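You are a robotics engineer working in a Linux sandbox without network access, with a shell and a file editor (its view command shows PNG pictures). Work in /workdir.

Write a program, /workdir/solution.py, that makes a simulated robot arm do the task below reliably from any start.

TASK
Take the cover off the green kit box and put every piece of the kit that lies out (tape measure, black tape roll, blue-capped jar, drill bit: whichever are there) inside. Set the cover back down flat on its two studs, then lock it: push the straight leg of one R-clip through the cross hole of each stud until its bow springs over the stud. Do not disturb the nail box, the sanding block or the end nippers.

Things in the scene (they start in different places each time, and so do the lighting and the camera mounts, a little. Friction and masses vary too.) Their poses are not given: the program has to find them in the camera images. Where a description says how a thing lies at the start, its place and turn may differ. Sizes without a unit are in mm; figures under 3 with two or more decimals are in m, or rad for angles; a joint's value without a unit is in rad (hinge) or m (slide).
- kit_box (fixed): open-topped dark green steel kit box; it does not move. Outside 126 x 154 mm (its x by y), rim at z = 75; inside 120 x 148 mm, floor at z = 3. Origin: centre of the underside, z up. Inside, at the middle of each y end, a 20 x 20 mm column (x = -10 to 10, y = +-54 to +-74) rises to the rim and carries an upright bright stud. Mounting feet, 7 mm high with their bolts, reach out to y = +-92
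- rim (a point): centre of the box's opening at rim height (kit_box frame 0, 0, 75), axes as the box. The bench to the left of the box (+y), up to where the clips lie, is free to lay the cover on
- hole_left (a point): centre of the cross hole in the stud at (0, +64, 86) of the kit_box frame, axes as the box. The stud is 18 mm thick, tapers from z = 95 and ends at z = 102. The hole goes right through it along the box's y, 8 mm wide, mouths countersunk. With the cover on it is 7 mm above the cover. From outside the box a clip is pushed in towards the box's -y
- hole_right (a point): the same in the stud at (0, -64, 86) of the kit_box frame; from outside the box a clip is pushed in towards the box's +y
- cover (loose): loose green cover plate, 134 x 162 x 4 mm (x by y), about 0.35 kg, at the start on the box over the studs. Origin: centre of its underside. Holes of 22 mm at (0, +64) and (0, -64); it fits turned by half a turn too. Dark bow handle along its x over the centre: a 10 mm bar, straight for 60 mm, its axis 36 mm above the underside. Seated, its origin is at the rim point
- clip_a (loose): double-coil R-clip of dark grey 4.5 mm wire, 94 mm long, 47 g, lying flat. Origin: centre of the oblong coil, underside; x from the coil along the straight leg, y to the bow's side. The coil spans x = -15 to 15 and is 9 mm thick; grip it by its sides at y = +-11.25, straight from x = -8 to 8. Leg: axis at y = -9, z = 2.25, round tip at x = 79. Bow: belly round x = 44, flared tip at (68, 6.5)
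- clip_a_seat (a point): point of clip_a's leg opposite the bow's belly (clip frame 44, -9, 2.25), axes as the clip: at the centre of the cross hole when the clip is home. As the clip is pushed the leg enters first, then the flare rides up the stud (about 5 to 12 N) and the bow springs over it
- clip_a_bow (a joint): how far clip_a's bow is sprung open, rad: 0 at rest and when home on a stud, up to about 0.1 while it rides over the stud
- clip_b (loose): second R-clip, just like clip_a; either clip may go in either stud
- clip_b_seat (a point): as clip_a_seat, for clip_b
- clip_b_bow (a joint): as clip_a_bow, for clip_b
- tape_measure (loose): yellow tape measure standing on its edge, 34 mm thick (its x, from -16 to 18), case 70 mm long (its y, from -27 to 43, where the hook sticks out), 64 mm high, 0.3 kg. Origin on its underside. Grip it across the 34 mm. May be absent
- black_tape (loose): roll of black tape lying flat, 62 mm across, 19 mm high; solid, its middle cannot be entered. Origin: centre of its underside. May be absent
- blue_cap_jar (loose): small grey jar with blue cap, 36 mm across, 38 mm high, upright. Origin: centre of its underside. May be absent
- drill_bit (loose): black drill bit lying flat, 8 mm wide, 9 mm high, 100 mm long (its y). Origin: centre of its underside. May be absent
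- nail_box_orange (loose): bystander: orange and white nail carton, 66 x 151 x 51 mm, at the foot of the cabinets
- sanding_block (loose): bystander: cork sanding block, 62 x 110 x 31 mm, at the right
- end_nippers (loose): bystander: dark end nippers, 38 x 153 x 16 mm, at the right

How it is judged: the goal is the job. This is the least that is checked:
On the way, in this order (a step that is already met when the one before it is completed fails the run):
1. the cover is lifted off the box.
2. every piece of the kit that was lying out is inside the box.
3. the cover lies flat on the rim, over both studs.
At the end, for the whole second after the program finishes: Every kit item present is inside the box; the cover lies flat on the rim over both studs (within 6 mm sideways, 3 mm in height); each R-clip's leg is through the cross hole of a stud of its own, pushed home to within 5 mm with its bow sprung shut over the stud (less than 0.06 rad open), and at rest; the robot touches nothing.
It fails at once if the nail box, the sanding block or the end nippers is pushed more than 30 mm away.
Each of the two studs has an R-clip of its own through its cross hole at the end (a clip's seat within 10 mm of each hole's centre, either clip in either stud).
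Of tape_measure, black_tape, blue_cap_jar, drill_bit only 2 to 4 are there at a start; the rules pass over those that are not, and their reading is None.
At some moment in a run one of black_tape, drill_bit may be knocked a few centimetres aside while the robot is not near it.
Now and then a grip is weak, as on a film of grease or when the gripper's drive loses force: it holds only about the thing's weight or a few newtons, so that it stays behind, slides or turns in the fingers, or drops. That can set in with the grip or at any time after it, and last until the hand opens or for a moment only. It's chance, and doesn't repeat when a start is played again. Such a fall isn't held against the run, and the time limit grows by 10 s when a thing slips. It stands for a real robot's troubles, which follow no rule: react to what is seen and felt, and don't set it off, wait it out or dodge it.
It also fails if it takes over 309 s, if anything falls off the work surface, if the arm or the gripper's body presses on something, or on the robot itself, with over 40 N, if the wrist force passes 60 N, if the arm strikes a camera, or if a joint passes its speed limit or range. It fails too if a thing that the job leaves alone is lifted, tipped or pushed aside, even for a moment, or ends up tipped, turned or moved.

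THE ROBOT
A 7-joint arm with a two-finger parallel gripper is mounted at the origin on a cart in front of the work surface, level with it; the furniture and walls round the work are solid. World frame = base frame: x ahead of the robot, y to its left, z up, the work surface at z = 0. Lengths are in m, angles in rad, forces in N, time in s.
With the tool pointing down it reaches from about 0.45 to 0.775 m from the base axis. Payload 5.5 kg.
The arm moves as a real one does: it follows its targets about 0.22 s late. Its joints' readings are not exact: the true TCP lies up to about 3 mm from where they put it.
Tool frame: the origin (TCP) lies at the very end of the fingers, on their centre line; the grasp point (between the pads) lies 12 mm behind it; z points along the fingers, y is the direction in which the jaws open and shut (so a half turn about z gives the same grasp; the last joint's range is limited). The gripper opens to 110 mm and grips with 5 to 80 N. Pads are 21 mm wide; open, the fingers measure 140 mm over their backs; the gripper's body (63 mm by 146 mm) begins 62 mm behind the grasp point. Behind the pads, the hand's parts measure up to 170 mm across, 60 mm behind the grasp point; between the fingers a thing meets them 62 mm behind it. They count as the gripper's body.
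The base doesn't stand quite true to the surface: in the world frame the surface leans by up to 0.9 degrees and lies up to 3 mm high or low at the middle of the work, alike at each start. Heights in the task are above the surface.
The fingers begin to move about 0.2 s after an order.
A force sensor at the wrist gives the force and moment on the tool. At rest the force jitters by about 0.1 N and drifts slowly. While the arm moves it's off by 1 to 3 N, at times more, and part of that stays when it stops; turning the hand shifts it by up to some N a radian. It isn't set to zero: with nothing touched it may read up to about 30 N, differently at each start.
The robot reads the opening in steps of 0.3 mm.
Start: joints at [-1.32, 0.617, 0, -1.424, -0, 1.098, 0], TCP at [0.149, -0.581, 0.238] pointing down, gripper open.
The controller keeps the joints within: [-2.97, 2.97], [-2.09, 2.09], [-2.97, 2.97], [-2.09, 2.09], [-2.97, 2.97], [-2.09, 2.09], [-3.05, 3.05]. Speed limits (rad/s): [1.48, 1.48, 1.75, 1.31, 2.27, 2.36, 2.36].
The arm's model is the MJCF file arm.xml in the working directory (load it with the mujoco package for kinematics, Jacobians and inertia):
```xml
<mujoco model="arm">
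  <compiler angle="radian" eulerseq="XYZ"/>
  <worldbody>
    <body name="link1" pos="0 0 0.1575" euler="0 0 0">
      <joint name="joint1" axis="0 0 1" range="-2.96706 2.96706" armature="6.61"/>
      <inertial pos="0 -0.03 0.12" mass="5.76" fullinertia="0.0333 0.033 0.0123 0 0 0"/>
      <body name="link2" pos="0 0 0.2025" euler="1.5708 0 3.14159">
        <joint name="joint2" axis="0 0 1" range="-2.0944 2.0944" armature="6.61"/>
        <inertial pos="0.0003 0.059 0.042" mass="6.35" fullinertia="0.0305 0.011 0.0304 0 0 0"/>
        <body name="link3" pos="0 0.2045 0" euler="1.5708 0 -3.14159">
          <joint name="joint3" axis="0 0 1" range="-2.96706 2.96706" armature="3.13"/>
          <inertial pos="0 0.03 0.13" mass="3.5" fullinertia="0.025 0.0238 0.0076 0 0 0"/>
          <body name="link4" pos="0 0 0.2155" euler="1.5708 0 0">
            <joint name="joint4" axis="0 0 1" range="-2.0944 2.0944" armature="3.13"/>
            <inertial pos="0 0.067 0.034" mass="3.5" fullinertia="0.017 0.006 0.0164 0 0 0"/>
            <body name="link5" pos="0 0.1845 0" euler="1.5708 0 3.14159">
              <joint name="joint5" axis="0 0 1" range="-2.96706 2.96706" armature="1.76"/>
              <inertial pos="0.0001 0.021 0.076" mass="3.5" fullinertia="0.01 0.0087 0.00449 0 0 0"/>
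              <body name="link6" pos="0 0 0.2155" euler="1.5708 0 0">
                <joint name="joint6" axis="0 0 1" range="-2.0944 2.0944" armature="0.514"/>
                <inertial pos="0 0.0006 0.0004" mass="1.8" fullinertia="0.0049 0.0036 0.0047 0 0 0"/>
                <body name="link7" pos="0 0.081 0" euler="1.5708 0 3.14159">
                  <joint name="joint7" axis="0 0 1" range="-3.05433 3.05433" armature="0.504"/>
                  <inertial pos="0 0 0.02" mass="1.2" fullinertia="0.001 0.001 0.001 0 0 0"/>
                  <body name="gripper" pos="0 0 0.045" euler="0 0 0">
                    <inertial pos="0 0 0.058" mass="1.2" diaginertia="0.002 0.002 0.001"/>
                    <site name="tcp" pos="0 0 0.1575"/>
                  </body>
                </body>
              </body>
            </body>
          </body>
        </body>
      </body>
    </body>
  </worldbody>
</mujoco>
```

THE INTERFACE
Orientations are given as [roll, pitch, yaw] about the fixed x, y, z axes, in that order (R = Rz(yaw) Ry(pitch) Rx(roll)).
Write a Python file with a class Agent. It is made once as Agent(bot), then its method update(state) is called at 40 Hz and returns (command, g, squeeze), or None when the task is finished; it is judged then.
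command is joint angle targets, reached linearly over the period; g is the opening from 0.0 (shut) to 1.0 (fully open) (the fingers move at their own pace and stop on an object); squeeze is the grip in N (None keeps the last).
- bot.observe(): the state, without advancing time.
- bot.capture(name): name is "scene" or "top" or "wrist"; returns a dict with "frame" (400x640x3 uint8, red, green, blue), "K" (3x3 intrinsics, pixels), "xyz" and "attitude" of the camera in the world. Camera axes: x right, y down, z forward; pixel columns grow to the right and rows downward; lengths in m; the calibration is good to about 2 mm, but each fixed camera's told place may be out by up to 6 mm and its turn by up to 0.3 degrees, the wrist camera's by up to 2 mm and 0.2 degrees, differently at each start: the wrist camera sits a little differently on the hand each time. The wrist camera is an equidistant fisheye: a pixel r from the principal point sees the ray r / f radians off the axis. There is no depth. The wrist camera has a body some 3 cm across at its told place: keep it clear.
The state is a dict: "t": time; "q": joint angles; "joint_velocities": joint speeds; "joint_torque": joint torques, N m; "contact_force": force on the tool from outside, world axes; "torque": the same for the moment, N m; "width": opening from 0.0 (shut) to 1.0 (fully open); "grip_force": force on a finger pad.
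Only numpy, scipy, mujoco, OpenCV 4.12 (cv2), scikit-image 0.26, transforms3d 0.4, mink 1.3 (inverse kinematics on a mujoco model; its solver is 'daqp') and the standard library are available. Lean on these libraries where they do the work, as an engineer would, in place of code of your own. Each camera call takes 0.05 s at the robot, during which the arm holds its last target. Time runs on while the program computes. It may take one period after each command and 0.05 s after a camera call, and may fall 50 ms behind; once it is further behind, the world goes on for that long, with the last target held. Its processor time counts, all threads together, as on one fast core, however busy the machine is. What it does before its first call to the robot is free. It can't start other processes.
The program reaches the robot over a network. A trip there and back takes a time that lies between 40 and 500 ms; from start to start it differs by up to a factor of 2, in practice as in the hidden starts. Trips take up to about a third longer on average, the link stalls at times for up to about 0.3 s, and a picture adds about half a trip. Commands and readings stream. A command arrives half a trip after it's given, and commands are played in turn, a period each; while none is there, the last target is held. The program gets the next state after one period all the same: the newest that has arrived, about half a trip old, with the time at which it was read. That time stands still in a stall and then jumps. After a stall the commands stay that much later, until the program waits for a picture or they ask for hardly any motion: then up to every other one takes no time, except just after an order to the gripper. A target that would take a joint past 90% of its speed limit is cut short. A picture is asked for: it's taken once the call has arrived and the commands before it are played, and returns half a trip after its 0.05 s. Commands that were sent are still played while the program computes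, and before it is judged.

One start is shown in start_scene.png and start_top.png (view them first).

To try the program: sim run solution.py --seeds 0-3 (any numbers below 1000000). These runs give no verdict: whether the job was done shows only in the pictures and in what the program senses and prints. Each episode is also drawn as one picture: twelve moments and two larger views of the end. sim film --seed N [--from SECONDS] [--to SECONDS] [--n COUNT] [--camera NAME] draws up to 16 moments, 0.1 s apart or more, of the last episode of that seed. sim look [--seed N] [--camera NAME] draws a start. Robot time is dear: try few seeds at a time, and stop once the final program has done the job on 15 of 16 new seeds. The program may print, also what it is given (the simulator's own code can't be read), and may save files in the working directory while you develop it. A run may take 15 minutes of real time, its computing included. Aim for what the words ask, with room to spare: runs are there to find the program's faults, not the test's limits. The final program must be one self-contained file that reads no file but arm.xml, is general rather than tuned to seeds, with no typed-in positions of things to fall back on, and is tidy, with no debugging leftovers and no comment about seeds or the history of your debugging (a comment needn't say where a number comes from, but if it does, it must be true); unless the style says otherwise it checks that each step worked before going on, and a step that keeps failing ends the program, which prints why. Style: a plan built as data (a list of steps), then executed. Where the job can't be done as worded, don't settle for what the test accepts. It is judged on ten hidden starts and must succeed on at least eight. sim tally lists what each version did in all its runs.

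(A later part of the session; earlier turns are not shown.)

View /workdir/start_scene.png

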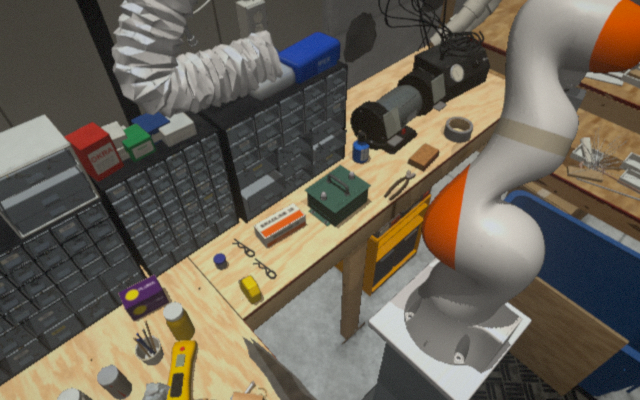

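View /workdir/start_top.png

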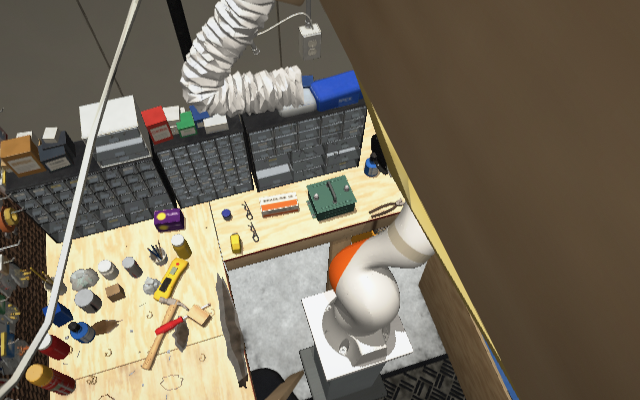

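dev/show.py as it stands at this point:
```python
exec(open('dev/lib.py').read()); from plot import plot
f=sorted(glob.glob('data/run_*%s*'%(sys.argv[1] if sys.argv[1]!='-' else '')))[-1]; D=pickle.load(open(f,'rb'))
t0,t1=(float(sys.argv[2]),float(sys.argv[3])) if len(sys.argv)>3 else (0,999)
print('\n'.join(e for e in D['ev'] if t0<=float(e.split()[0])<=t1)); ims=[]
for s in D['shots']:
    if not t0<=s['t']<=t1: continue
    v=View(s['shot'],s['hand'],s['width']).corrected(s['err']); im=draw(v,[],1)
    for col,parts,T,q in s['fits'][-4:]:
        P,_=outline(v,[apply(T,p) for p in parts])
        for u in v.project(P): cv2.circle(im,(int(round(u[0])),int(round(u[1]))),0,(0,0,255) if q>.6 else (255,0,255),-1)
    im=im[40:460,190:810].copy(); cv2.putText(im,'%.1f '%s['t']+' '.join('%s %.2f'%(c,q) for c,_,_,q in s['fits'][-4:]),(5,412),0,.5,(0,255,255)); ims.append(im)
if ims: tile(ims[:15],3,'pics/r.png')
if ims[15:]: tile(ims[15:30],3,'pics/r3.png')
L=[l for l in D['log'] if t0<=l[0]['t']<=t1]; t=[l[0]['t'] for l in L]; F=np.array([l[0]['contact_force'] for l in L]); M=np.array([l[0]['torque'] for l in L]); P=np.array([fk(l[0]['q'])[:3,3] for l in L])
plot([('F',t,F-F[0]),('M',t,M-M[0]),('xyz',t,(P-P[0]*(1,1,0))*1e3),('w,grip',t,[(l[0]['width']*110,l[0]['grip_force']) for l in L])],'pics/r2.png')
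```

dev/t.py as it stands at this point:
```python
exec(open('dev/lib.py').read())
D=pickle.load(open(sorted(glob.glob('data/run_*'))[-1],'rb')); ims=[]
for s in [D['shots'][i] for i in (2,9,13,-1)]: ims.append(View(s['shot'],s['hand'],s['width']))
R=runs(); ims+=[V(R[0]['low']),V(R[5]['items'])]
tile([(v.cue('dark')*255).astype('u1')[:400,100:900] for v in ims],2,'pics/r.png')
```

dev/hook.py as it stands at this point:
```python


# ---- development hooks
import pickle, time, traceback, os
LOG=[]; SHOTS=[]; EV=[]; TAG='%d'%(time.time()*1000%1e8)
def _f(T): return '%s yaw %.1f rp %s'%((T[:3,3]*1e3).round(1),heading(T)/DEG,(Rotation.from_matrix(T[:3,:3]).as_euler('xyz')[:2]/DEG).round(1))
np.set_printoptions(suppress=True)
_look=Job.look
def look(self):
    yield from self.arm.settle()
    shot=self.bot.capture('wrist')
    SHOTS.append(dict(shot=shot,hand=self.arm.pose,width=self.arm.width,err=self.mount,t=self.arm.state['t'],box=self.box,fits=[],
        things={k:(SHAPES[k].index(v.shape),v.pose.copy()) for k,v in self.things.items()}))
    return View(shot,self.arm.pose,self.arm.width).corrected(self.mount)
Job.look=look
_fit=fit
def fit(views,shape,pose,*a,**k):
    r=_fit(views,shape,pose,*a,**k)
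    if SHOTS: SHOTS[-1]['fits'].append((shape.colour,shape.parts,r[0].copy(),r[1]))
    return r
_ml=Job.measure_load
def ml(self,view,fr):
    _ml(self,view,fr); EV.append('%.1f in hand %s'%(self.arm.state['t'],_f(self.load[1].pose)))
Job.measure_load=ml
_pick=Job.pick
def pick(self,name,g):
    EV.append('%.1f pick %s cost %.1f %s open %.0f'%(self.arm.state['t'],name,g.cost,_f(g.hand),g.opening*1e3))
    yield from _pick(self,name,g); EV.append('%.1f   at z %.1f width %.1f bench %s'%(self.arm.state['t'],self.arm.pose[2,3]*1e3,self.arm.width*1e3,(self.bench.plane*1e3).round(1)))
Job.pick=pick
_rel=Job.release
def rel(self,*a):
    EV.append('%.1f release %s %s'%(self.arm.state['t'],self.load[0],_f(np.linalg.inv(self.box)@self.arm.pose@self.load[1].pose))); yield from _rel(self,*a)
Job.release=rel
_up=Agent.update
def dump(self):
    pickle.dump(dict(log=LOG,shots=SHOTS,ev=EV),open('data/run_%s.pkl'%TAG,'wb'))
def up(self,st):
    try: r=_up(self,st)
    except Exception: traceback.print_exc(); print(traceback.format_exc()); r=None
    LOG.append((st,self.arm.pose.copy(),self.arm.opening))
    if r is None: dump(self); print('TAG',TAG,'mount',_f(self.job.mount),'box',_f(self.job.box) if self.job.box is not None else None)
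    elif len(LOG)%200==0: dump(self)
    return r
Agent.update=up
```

```bash
cd /workdir; cat > dev/t.py <<'E'
exec(open('dev/lib.py').read())
for tag,a,b in(('27177535',68,71),('27177673',54,59.5),('27177614',58.2,58.7)):
    D=pickle.load(open('data/run_%s.pkl'%tag,'rb')); box=D['shots'][-1]['box']; L=[l for l in D['log'] if a<l[0]['t']<b]; print(tag,len(L),D['ev'][-2:] if tag=='27177535' else '')
    if not L: continue
    F0=L[0][0]['contact_force']
    for l in L[::4 if b-a>1 else 1]: print('%.2f'%l[0]['t'],fmt(np.linalg.inv(box)@fk(l[0]['q'])),(l[0]['contact_force']-F0).round(1),round(l[0]['width']*110,1))
E
python dev/t.py; python dev/show.py 27177535 8 62; cp pics/r.png pics/a.png; cp pics/r2.png pics/a2.png; python dev/show.py 27177673 58 116
```

View /workdir/pics/a.png

View /workdir/pics/a2.png

View /workdir/pics/r.png

```text
27177535 0 ['60.9 pick tape roll cost 0.0 [463.5 341.8   4.8] yaw 0.0 rp [0. 0.] open 79', '64.0   at z 4.8 width 59.4 bench [-0.4 -4.9  0.1]']
27177673 220 
54.01 [-0.1 20.  26. ] yaw -90.0 rp [-0.  0.] [0. 0. 0.] 59.2
54.10 [-0.1 20.  24.3] yaw -90.0 rp [-0.  0.] [ 0.  -0.5 -0. ] 59.2
54.23 [-0.  20.  23.5] yaw -90.0 rp [-0.  0.] [-0.1  0.2  0.4] 59.2
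54.30 [-0.  20.  23.3] yaw -90.0 rp [-0. -0.] [-0.   0.   0.5] 59.2
54.41 [-0.  20.  23.1] yaw -90.0 rp [-0.  0.] [-0.  -0.   0.5] 59.2
54.52 [-0.  20.  23.1] yaw -90.0 rp [-0.  0.] [-0.1  0.1  0.4] 59.2
54.62 [ 0.  20.  22.9] yaw -90.0 rp [ 0. -0.] [ 0.2 -0.1  0.5] 59.2
54.73 [ 0.  20.  22.1] yaw -90.0 rp [ 0. -0.] [ 0.5 -0.2  0.5] 59.2
54.82 [-0. 20. 21.] yaw -90.0 rp [-0.  0.] [ 0.2 -0.1  0.4] 59.2
54.92 [-0.  20.  19.6] yaw -90.0 rp [-0.  0.] [-0.1 -0.1  0.4] 59.2
55.01 [-0.  20.  18.2] yaw -90.0 rp [-0.  0.] [0.4 0.2 0.4] 59.2
55.12 [-0.  20.  16.5] yaw -90.0 rp [-0. -0.] [0.  0.1 0.7] 59.2
55.23 [-0.  20.  15.1] yaw -90.0 rp [-0.  0.] [0.  0.2 0.4] 59.2
55.30 [-0.  20.  14.2] yaw -90.0 rp [-0. -0.] [0.3 0.  0.6] 59.2
55.41 [-0.  20.  12.6] yaw -90.0 rp [-0.  0.] [ 0.1 -0.3  0.8] 59.2
55.51 [-0.  20.  11.2] yaw -90.0 rp [-0.  0.] [ 0.2 -0.   0.2] 59.2
55.61 [-0. 20. 10.] yaw -90.0 rp [-0.  0.] [0.1 0.1 0.5] 59.2
55.72 [-0.  20.   9.4] yaw -90.0 rp [-0.  0.] [0.2 0.1 0.5] 59.2
55.82 [-0.  20.   9.2] yaw -90.0 rp [-0.  0.] [0.2 0.  0.6] 59.2
55.91 [-0.  20.   9.1] yaw -90.0 rp [-0.  0.] [0.1 0.2 0.6] 59.2
56.02 [-0.  20.   9.1] yaw -90.0 rp [-0.  0.] [0.  0.1 0.6] 59.2
56.11 [-0.  20.   9.1] yaw -90.0 rp [-0.  0.] [0.2 0.1 0.6] 59.2
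56.20 [-0.  20.   9.1] yaw -90.0 rp [-0.  0.] [0.1 0.3 0.7] 59.2
56.30 [ 0.4 20.   9.1] yaw -90.0 rp [ 0.1 -0. ] [ 5.1  0.1 -3.9] 60.3
56.42 [ 0.3 20.   9.1] yaw -90.0 rp [ 0. -0.] [ 6.1  0.  -3. ] 60.3
56.48 [ 0.3 20.   9.1] yaw -90.0 rp [ 0. -0.] [ 6.1 -0.1 -2.9] 60.3
56.62 [ 0.3 20.   9.1] yaw -90.0 rp [ 0. -0.] [ 6.1  0.  -2.9] 60.3
56.70 [ 0.3 20.   9.1] yaw -90.0 rp [ 0. -0.] [ 6.1  0.  -3. ] 60.3
56.82 [ 0.3 20.   9.1] yaw -90.0 rp [ 0. -0.] [ 6.1 -0.  -3. ] 60.3
56.91 [ 0.3 20.   9.1] yaw -90.0 rp [ 0. -0.] [ 6.1  0.  -3. ] 60.3
57.02 [ 0.3 20.   9.1] yaw -90.0 rp [ 0. -0.] [ 6.1  0.1 -3. ] 60.3
57.12 [ 0.3 20.   9.1] yaw -90.0 rp [ 0. -0.] [ 6.1  0.  -3. ] 60.3
57.20 [ 0.3 20.   9.1] yaw -90.0 rp [ 0. -0.] [ 6.1  0.  -3. ] 60.3
57.33 [ 0.3 20.   9.1] yaw -90.0 rp [ 0. -0.] [ 6.1  0.1 -3. ] 60.3
57.42 [ 0.3 20.   9.1] yaw -90.0 rp [ 0. -0.] [ 6.2  0.  -3. ] 60.3
57.52 [ 0.3 20.   9.1] yaw -90.0 rp [ 0. -0.] [ 6.   0.1 -3. ] 60.3
57.62 [ 0.3 20.   9.1] yaw -90.0 rp [ 0. -0.] [ 6.1  0.1 -3. ] 60.3
57.73 [ 0.3 20.   9.1] yaw -90.0 rp [ 0. -0.] [ 6.2  0.  -3. ] 60.3
57.82 [ 0.3 20.   9.1] yaw -90.0 rp [ 0. -0.] [ 6.1  0.  -2.9] 60.3
57.92 [ 0.3 20.   9.1] yaw -90.0 rp [ 0. -0.] [ 6.1  0.2 -3. ] 60.3
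58.00 [ 0.3 20.   9.1] yaw -90.0 rp [ 0. -0.] [ 6.1  0.  -3. ] 60.3
58.09 [ 0.3 20.   9.1] yaw -90.0 rp [ 0. -0.] [ 6.1  0.  -3. ] 60.3
58.23 [ 0.3 20.  10.1] yaw -90.0 rp [ 0.1 -0. ] [ 11.3   0.2 -25.7] 60.3
58.33 [ 0.6 20.  15.1] yaw -90.0 rp [ 0.1 -0. ] [-0.4  0.3  0.2] 62.5
58.41 [-0.1 20.  23.2] yaw -90.0 rp [-0.  0.] [ 0.7 -0.1 -0.3] 64.0
58.51 [ 0.1 20.  37. ] yaw -90.0 rp [-0.  0.] [-0.1 -0.3  0.9] 64.2
58.62 [ 0.3 20.  53.7] yaw -90.0 rp [ 0. -0.] [ 0.4 -0.7  3.6] 64.2
58.72 [ 0.5 20.  60. ] yaw -90.0 rp [ 0.1 -0. ] [ 0.9 -0.5  3.7] 64.2
58.83 [ 0.5 20.  55.5] yaw -90.0 rp [ 0.1 -0. ] [0.6 0.3 2.1] 64.2
58.92 [ 0.5 20.  44.6] yaw -90.0 rp [ 0.1 -0. ] [0.5 0.1 1.6] 64.2
59.01 [ 0.5 20.  31.7] yaw -90.0 rp [ 0.1 -0. ] [ 0.3 -0.4  0. ] 64.2
59.11 [ 0.4 20.  20.7] yaw -90.0 rp [0.1 0. ] [ 0.  -0.8 -0.5] 64.2
59.15 [ 0.4 20.  17.9] yaw -90.0 rp [0. 0.] [ 0.3  0.1 -0.7] 64.2
59.30 [ 0.3 20.  18.6] yaw -90.0 rp [0. 0.] [ 0.2 -0.2 -0.8] 64.2
59.40 [ 0.4 20.  27.4] yaw -90.0 rp [ 0.1 -0. ] [ 0.  -0.4  1.9] 64.2
27177614 20 
58.21 [  0.4 -20.    9.1] yaw 90.0 rp [-0. -0.] [0. 0. 0.] 60.3
58.23 [  0.3 -20.    9.1] yaw 90.0 rp [-0. -0.] [-0.1 -0.1 -0. ] 60.3
58.26 [  0.4 -20.    9.1] yaw 90.0 rp [-0.1 -0. ] [-0.  -0.  -0.1] 60.3
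58.28 [  0.3 -20.    9.1] yaw 90.0 rp [-0. -0.] [ 0.  -0.  -0.1] 60.3
58.30 [  0.3 -20.    9.1] yaw 90.0 rp [-0. -0.] [ 0.1 -0.1 -0.8] 60.3
58.33 [  0.3 -20.    9.2] yaw 90.0 rp [-0. -0.] [ 0.5 -0.  -2.6] 60.3
58.35 [  0.3 -20.    9.2] yaw 90.0 rp [-0. -0.] [ 1.4 -0.3 -6.4] 60.3
58.36 [  0.3 -20.    9.2] yaw 90.0 rp [-0. -0.] [ 2.1 -0.4 -8.8] 60.3
58.38 [  0.3 -20.    9.3] yaw 90.0 rp [-0.1 -0. ] [  4.   -0.6 -18.8] 60.3
58.41 [  0.3 -20.    9.5] yaw 90.0 rp [-0.1 -0. ] [  5.2  -1.1 -23.7] 60.3
58.43 [  0.3 -20.   10. ] yaw 90.0 rp [-0.1 -0. ] [  5.8  -1.3 -23.7] 60.3
58.46 [  0.3 -20.   10.7] yaw 90.0 rp [-0.1 -0. ] [  5.9  -1.6 -23.9] 60.6
58.48 [  0.3 -20.   11.7] yaw 90.0 rp [-0.1 -0. ] [  7.1  -1.5 -26.7] 60.6
58.52 [  0.6 -20.   13.7] yaw 90.0 rp [-0.1 -0. ] [ 13.5  -3.9 -12.4] 61.7
58.54 [  0.5 -20.   15.6] yaw 90.0 rp [-0.1 -0. ] [-3.8  1.   2.9] 62.8
58.57 [  0.1 -20.   17.7] yaw 90.0 rp [-0.  0.] [-5.4  1.4  2.8] 63.4
58.58 [  0.  -20.   19.2] yaw 90.0 rp [0. 0.] [-5.9  1.3  3.2] 63.7
58.61 [ -0.1 -20.   21.8] yaw 90.0 rp [0. 0.] [-5.4  0.9  2.7] 64.0
58.63 [ -0.1 -20.   24.6] yaw 90.0 rp [0. 0.] [-5.2  0.6  2.6] 64.0
58.68 [ -0.  -20.   31.2] yaw 90.0 rp [0. 0.] [-5.   0.7  3.1] 64.0
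13.8 pick cover cost 0.1 [496.6 -90.7  96.3] yaw -13.3 rp [0. 0.] open 27
16.8   at z 96.3 width 9.9 bench [-0.4 -4.9  0.1]
17.8 release cover [ -0.6  -0.2 111.7] yaw 0.2 rp [0. 0.]
20.6 pick cover cost 0.1 [496.5 -91.2  96.2] yaw -13.8 rp [0. 0.] open 27
23.6   at z 96.2 width 9.9 bench [-0.4 -4.9  0.1]
25.6 in hand [  0.3   0.1 -21.4] yaw -0.4 rp [-0.   0.5]
31.4 release cover [-81.2 191.3   1.6] yaw 13.5 rp [-0.  0.]
36.9 pick tape measure cost 0.2 [539.4 458.1  29.4] yaw -19.3 rp [0. 0.] open 51
40.8   at z 29.4 width 34.1 bench [-0.4 -4.9  0.1]
41.4 release tape measure [-84.3 543.1  97.3] yaw -5.7 rp [0. 0.]
44.3 pick tape measure cost 0.1 [538.2 456.4  29.4] yaw -20.1 rp [0. 0.] open 51
48.2   at z 29.4 width 34.1 bench [-0.4 -4.9  0.1]
55.4 release tape measure [-21.   34.    4.1] yaw -0.0 rp [0. 0.]
60.9 pick tape roll cost 0.0 [463.5 341.8   4.8] yaw 0.0 rp [0. 0.] open 79
65.2 pick drill bit cost 0.3 [536.6 418.6   1. ] yaw 3.0 rp [0. 0.] open 25
75.4   at z 1.3 width 8.7 bench [-0.4 -6.5  2.1]
81.7 release drill bit [ 0.  24.  36.5] yaw 0.0 rp [0. 0.]
88.1 pick jar cost 0.1 [521.6 476.5  14.1] yaw -15.0 rp [0. 0.] open 53
92.9   at z 14.1 width 35.2 bench [-0.4 -6.5  2.1]
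99.7 release jar [ 9.   4.  21.2] yaw -75.0 rp [ 0. -0.]
105.5 pick cover cost 0.2 [414.5 100.6  22.3] yaw -30.0 rp [0. 0.] open 27
108.7   at z 22.3 width 9.9 bench [-0.4 -6.5  2.1]
109.4 release cover [-116.8  139.4   93.9] yaw -30.1 rp [0. 0.]
112.3 pick cover cost 0.2 [414.1  99.9  21.8] yaw -30.6 rp [0. 0.] open 27
116.0   at z 21.8 width 9.9 bench [-0.4 -6.5  2.1]
```

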